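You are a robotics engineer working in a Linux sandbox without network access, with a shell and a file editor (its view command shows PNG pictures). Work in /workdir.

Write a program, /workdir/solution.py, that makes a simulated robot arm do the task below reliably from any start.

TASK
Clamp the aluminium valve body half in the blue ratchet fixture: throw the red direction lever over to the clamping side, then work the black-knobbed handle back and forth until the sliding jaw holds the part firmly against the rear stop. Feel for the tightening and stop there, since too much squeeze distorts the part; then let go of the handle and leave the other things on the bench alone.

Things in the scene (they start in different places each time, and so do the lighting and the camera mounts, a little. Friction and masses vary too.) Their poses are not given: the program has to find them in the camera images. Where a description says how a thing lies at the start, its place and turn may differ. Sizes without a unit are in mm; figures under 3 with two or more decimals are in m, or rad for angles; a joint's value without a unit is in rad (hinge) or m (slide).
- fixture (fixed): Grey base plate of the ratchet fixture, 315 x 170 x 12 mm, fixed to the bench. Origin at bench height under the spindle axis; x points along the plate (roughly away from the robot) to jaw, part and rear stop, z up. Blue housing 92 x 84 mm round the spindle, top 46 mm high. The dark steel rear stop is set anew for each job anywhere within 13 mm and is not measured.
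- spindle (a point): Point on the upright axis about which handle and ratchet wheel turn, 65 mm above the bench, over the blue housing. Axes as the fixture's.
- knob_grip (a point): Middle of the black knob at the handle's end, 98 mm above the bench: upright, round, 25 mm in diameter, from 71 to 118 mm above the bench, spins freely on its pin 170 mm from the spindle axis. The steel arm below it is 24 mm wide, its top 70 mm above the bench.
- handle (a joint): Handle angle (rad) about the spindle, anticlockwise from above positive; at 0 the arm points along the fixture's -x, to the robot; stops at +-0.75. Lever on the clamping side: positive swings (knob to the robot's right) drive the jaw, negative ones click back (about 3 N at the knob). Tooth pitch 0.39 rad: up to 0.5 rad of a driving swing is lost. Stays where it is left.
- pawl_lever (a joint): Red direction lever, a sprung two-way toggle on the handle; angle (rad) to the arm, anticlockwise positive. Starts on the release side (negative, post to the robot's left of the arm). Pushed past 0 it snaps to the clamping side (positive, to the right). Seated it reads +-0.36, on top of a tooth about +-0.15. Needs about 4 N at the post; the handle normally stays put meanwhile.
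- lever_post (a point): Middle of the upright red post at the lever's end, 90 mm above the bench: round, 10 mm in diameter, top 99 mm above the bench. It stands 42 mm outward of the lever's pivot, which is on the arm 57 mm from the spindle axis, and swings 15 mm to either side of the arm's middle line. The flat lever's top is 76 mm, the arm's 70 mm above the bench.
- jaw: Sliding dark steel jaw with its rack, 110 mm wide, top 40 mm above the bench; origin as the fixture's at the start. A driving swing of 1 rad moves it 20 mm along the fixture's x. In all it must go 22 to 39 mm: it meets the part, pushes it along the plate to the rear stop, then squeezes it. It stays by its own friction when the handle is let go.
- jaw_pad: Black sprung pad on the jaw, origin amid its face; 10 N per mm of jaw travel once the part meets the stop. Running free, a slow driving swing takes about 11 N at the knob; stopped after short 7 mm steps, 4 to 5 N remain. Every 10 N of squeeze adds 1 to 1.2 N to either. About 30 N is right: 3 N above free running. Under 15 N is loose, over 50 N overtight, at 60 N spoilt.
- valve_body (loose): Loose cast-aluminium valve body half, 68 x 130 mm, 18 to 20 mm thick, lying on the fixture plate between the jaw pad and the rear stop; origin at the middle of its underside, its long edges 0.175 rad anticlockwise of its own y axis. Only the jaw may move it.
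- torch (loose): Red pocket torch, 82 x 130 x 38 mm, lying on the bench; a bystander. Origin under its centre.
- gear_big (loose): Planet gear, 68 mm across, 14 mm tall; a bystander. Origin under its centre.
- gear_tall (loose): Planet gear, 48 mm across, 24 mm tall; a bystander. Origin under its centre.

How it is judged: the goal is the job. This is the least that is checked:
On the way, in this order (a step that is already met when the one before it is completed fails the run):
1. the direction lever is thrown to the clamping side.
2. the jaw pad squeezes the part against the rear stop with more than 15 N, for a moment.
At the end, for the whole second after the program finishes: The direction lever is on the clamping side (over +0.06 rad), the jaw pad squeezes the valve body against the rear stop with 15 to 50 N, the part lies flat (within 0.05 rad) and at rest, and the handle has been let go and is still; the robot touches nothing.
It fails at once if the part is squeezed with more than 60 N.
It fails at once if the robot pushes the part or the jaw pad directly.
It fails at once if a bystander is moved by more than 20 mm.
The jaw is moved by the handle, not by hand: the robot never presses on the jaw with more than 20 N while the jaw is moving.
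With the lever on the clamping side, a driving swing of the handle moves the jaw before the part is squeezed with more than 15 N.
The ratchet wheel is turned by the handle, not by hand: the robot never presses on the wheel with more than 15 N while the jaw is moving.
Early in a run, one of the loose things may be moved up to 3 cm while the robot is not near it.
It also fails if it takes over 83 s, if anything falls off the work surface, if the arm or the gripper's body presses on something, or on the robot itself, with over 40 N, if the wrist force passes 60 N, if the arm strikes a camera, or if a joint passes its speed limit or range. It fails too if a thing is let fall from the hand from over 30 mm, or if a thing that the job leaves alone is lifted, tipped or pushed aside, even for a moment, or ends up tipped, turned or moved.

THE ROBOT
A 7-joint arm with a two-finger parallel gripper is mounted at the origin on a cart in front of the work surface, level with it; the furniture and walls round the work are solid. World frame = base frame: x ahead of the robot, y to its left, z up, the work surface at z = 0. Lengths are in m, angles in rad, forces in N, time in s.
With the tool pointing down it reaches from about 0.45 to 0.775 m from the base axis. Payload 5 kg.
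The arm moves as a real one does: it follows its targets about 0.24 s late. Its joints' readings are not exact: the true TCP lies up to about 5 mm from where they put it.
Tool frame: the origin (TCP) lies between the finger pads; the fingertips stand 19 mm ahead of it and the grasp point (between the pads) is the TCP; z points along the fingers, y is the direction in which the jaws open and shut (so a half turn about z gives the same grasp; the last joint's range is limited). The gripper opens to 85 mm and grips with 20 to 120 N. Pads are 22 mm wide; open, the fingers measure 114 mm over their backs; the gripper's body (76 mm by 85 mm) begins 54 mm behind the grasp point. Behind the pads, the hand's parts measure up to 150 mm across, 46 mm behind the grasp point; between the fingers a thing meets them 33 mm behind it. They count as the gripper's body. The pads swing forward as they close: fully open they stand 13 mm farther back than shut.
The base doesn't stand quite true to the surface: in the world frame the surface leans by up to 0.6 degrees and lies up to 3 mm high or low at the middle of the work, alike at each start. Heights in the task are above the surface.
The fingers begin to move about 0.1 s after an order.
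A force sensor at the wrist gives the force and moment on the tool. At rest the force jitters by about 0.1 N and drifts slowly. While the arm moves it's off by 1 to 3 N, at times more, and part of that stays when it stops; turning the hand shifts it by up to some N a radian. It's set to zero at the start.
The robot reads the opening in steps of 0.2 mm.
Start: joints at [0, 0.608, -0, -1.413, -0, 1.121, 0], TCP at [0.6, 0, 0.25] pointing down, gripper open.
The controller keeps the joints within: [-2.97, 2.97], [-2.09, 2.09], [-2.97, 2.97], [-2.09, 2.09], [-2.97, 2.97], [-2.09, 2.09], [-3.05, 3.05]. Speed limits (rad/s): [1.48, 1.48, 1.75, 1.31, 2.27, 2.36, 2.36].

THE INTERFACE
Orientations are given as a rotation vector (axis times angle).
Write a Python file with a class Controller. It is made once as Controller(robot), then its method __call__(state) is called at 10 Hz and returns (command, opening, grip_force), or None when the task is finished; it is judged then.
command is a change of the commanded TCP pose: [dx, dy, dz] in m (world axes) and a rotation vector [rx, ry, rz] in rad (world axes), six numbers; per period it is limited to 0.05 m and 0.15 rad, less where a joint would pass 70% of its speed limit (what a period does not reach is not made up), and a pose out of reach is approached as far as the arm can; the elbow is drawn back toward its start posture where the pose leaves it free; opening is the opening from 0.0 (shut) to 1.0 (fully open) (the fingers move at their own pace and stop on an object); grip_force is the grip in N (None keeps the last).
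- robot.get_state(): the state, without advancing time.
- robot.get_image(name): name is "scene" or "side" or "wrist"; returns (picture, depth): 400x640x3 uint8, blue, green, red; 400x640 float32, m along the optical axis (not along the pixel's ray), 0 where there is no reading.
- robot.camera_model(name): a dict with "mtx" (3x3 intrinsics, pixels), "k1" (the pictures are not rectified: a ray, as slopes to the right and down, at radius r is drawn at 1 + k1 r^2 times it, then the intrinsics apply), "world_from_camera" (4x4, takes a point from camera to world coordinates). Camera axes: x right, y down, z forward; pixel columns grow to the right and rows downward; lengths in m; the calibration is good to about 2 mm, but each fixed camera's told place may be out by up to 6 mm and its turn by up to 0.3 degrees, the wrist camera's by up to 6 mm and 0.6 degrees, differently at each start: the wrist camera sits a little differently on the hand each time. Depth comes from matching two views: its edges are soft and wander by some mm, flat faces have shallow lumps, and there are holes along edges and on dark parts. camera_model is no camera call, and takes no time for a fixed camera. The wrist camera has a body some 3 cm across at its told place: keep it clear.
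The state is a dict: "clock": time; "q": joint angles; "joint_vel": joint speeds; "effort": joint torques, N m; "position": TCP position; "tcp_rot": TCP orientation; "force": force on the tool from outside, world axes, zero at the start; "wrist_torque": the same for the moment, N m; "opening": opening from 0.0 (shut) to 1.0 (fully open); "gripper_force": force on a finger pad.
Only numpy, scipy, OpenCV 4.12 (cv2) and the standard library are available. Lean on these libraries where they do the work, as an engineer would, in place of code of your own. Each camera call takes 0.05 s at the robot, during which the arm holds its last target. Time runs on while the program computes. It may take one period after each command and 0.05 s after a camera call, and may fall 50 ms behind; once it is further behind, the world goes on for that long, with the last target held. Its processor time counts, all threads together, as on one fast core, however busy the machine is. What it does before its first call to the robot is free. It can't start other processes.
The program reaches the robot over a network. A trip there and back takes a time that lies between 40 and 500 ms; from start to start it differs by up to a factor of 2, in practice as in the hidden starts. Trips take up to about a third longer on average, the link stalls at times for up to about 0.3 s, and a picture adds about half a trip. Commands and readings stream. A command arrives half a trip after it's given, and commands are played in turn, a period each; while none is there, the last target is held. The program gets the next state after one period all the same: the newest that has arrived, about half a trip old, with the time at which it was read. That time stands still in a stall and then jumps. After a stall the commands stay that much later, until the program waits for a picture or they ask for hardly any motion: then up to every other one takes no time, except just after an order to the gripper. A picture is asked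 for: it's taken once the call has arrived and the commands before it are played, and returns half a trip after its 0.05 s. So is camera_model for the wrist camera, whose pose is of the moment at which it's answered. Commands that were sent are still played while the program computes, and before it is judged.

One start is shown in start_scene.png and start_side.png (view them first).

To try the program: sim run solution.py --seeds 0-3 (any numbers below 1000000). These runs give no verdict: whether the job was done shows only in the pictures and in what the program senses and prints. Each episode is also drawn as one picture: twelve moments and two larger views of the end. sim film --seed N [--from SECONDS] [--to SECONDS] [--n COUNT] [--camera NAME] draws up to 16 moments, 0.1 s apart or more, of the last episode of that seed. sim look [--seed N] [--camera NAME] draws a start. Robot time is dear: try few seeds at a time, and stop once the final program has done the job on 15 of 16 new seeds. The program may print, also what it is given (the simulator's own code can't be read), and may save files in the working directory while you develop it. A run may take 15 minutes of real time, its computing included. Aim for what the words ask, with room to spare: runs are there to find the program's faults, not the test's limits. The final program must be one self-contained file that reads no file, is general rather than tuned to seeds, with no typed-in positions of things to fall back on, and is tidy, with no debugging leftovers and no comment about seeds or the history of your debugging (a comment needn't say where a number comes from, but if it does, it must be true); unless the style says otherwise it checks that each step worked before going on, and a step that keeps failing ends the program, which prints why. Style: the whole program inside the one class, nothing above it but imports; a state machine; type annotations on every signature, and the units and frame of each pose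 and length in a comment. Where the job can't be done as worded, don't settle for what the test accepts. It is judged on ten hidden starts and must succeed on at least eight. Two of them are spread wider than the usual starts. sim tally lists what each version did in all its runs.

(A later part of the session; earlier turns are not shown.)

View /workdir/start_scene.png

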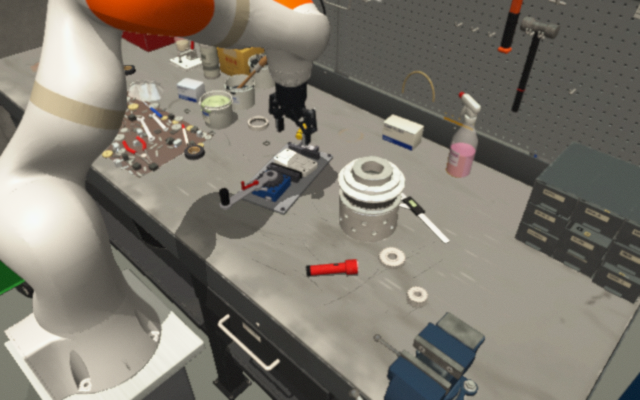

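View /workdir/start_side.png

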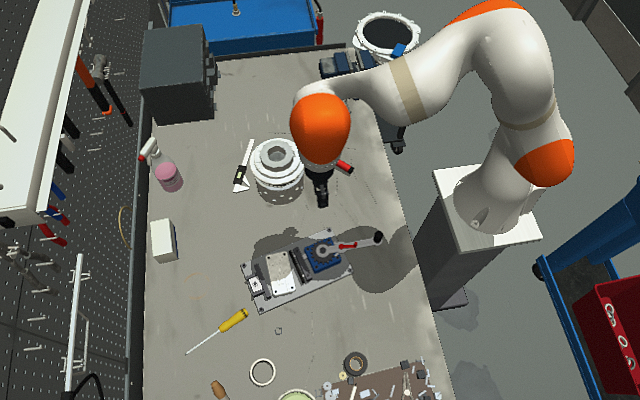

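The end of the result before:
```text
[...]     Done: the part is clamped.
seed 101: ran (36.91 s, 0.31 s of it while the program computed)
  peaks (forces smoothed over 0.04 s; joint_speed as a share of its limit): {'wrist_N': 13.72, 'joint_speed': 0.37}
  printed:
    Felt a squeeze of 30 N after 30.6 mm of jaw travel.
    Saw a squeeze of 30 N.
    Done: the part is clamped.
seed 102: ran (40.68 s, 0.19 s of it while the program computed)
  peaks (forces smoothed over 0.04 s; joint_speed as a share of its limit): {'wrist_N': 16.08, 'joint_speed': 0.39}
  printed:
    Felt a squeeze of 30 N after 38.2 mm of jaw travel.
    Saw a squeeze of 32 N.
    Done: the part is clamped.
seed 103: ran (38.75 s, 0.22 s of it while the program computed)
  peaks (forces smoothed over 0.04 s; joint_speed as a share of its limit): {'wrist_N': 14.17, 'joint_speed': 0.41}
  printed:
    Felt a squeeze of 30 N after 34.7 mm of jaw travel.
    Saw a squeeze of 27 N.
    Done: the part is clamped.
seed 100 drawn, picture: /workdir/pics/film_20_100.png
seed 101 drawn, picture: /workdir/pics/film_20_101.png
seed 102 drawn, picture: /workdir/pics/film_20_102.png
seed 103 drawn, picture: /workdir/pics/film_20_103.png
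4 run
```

```bash
cd /workdir; sim run solution.py --seeds 104-109 | grep -v drawn
```

View /workdir/pics/film_20_102.png

```text
seed 104: ran (38.41 s, 0.17 s of it while the program computed)
  peaks (forces smoothed over 0.04 s; joint_speed as a share of its limit): {'wrist_N': 14.64, 'joint_speed': 0.45}
  printed:
    Felt a squeeze of 29 N after 33.6 mm of jaw travel.
    Saw a squeeze of 27 N.
    Done: the part is clamped.
seed 105: ran (38.51 s, 0.28 s of it while the program computed)
  peaks (forces smoothed over 0.04 s; joint_speed as a share of its limit): {'wrist_N': 13.55, 'joint_speed': 0.41}
  printed:
    Felt a squeeze of 30 N after 33.3 mm of jaw travel.
    Saw a squeeze of 27 N.
    Done: the part is clamped.
seed 106: ran (35.77 s, 0.39 s of it while the program computed)
  peaks (forces smoothed over 0.04 s; joint_speed as a share of its limit): {'wrist_N': 13.89, 'joint_speed': 0.43}
  printed:
    Felt a squeeze of 30 N after 28.9 mm of jaw travel.
    Saw a squeeze of 25 N.
    Done: the part is clamped.
seed 107: ran (34.85 s, 0.32 s of it while the program computed)
  peaks (forces smoothed over 0.04 s; joint_speed as a share of its limit): {'wrist_N': 13.64, 'joint_speed': 0.47}
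  printed:
    Felt a squeeze of 30 N after 27.6 mm of jaw travel.
    Saw a squeeze of 28 N.
    Done: the part is clamped.
seed 108: ran (36.97 s, 0.1 s of it while the program computed)
  peaks (forces smoothed over 0.04 s; joint_speed as a share of its limit): {'wrist_N': 13.91, 'joint_speed': 0.49}
  printed:
    Felt a squeeze of 29 N after 31.1 mm of jaw travel.
    Saw a squeeze of 30 N.
    Done: the part is clamped.
seed 109: ran (37.48 s)
  peaks (forces smoothed over 0.04 s; joint_speed as a share of its limit): {'wrist_N': 18.4, 'joint_speed': 0.43}
  printed:
    Felt a squeeze of 31 N after 32.3 mm of jaw travel.
    Saw a squeeze of 26 N.
    Done: the part is clamped.
6 run
```

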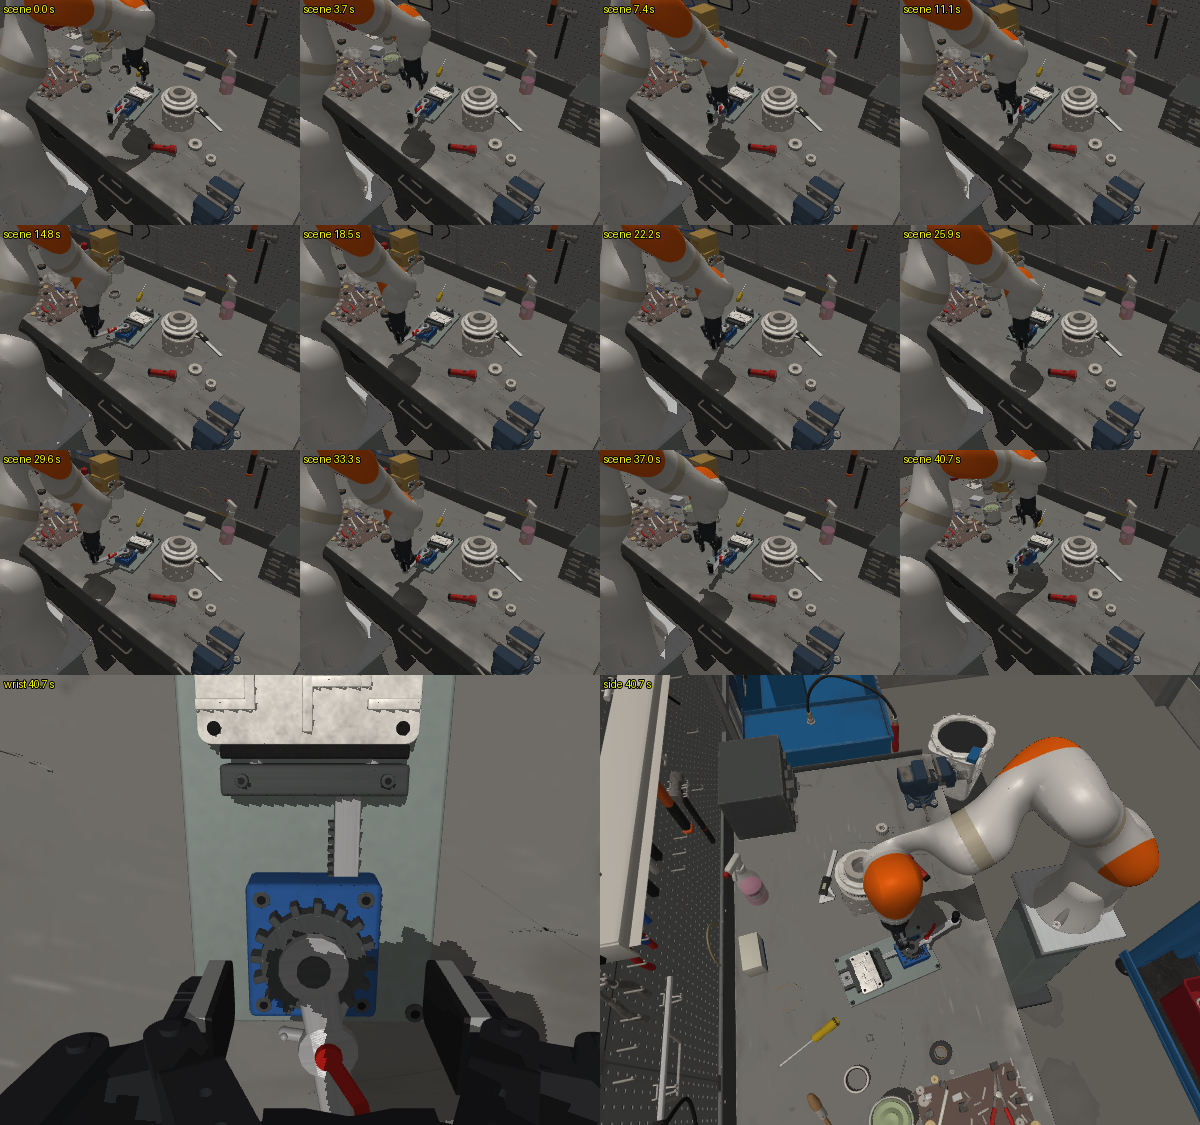

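```bash
cd /workdir; sim run solution.py --seeds 110-115 | grep -v drawn; sim tally; python3 - <<'E'
import cv2,glob,numpy as np
t=[]
for s in range(100,116):
    im=cv2.imread(glob.glob(f'pics/film_*_{s}.png')[0])
    t.append(np.hstack([cv2.resize(im[675:,130:490],(180,225)),cv2.resize(im[0:225,80:260],(180,225)),cv2.resize(im[450:675,980:1160],(180,225))]))
cv2.imwrite('o.png',np.vstack([np.hstack(t[i:i+4]) for i in range(0,16,4)]))
E
```

View /workdir/o.png

```text
seed 110: ran (34.78 s, 0.21 s of it while the program computed)
  peaks (forces smoothed over 0.04 s; joint_speed as a share of its limit): {'wrist_N': 13.58, 'joint_speed': 0.47}
  printed:
    Felt a squeeze of 30 N after 26.7 mm of jaw travel.
    Saw a squeeze of 25 N.
    Done: the part is clamped.
seed 111: ran (36.71 s, 0.17 s of it while the program computed)
  peaks (forces smoothed over 0.04 s; joint_speed as a share of its limit): {'wrist_N': 13.81, 'joint_speed': 0.34}
  printed:
    Felt a squeeze of 30 N after 28.9 mm of jaw travel.
    Saw a squeeze of 28 N.
    Done: the part is clamped.
seed 112: ran (42.35 s, 0.3 s of it while the program computed)
  peaks (forces smoothed over 0.04 s; joint_speed as a share of its limit): {'wrist_N': 13.86, 'joint_speed': 0.47}
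  printed:
    Felt a squeeze of 30 N after 36.7 mm of jaw travel.
    Saw a squeeze of 27 N.
    Done: the part is clamped.
seed 113: ran (33.98 s, 0.15 s of it while the program computed)
  peaks (forces smoothed over 0.04 s; joint_speed as a share of its limit): {'wrist_N': 17.36, 'joint_speed': 0.4}
  printed:
    Felt a squeeze of 30 N after 26.0 mm of jaw travel.
    Saw a squeeze of 28 N.
    Done: the part is clamped.
seed 114: ran (38.64 s, 0.12 s of it while the program computed)
  peaks (forces smoothed over 0.04 s; joint_speed as a share of its limit): {'wrist_N': 13.78, 'joint_speed': 0.49}
  printed:
    Felt a squeeze of 29 N after 37.2 mm of jaw travel.
    Saw a squeeze of 28 N.
    Done: the part is clamped.
seed 115: ran (38.52 s, 0.07 s of it while the program computed)
  peaks (forces smoothed over 0.04 s; joint_speed as a share of its limit): {'wrist_N': 13.98, 'joint_speed': 0.43}
  printed:
    Felt a squeeze of 29 N after 36.9 mm of jaw travel.
    Saw a squeeze of 28 N.
    Done: the part is clamped.
6 run
version 1, grab.py: 1 runs, on seeds 0; peak wrist force 0 N, highest fall 0 mm, largest shift of a thing to be left alone 0 mm
version 2, grab.py: 5 runs, on seeds 1-5; peak wrist force 0 N, highest fall 0 mm, largest shift of a thing to be left alone 0 mm
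version 3, exp.py: 2 runs, on seeds 0-1; peak wrist force 20 N, highest fall 0 mm, largest shift of a thing to be left alone 0 mm
version 4, dev.py: 4 runs, on seeds 2-5; peak wrist force 15 N, highest fall 0 mm, largest shift of a thing to be left alone 0 mm
version 5, dev.py: 2 runs, on seeds 0-1; peak wrist force 14 N, highest fall 0 mm, largest shift of a thing to be left alone 0 mm
version 6, dev2.py: 1 runs, on seeds 3; peak wrist force 14 N, highest fall 0 mm, largest shift of a thing to be left alone 0 mm
version 7, dev2.py: 1 runs, on seeds 3; peak wrist force 14 N, highest fall 0 mm, largest shift of a thing to be left alone 0 mm
version 8, solution.py as it stands: 16 runs, on seeds 100-115; peak wrist force 18 N, highest fall 0 mm, largest shift of a thing to be left alone 0 mm
```

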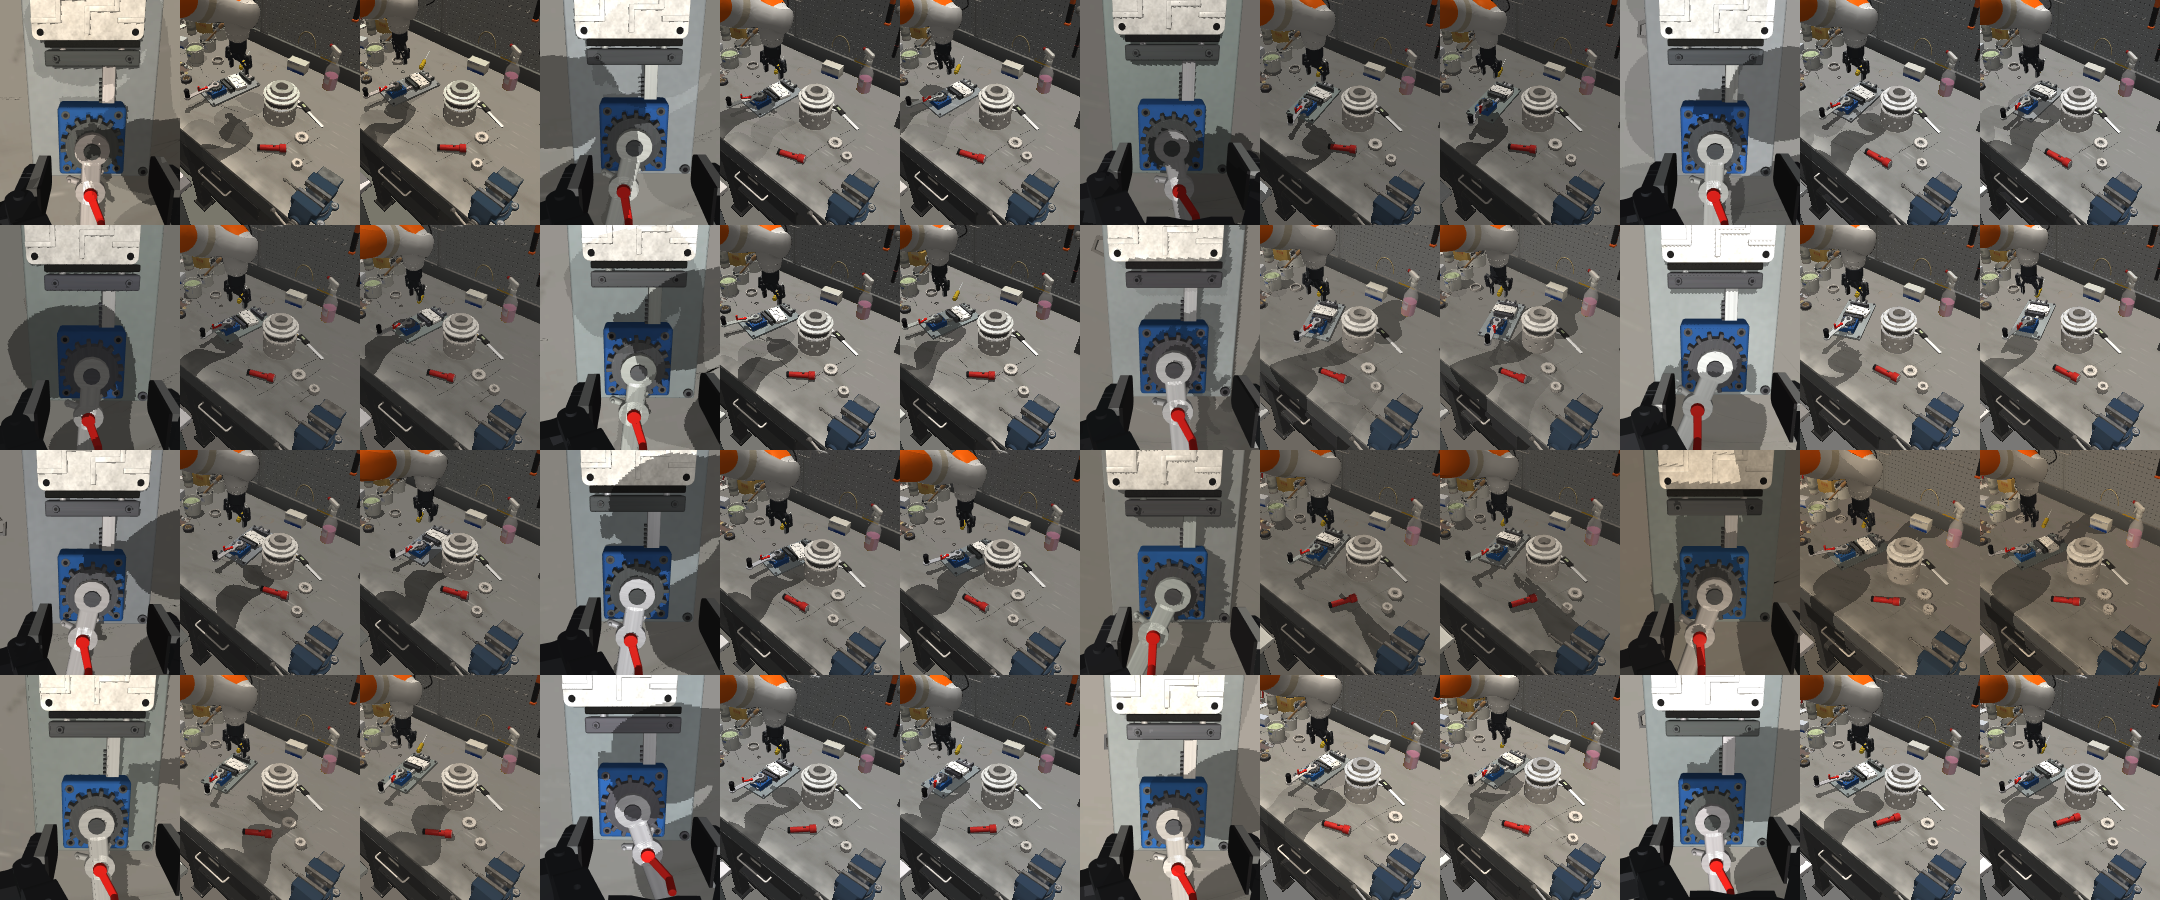

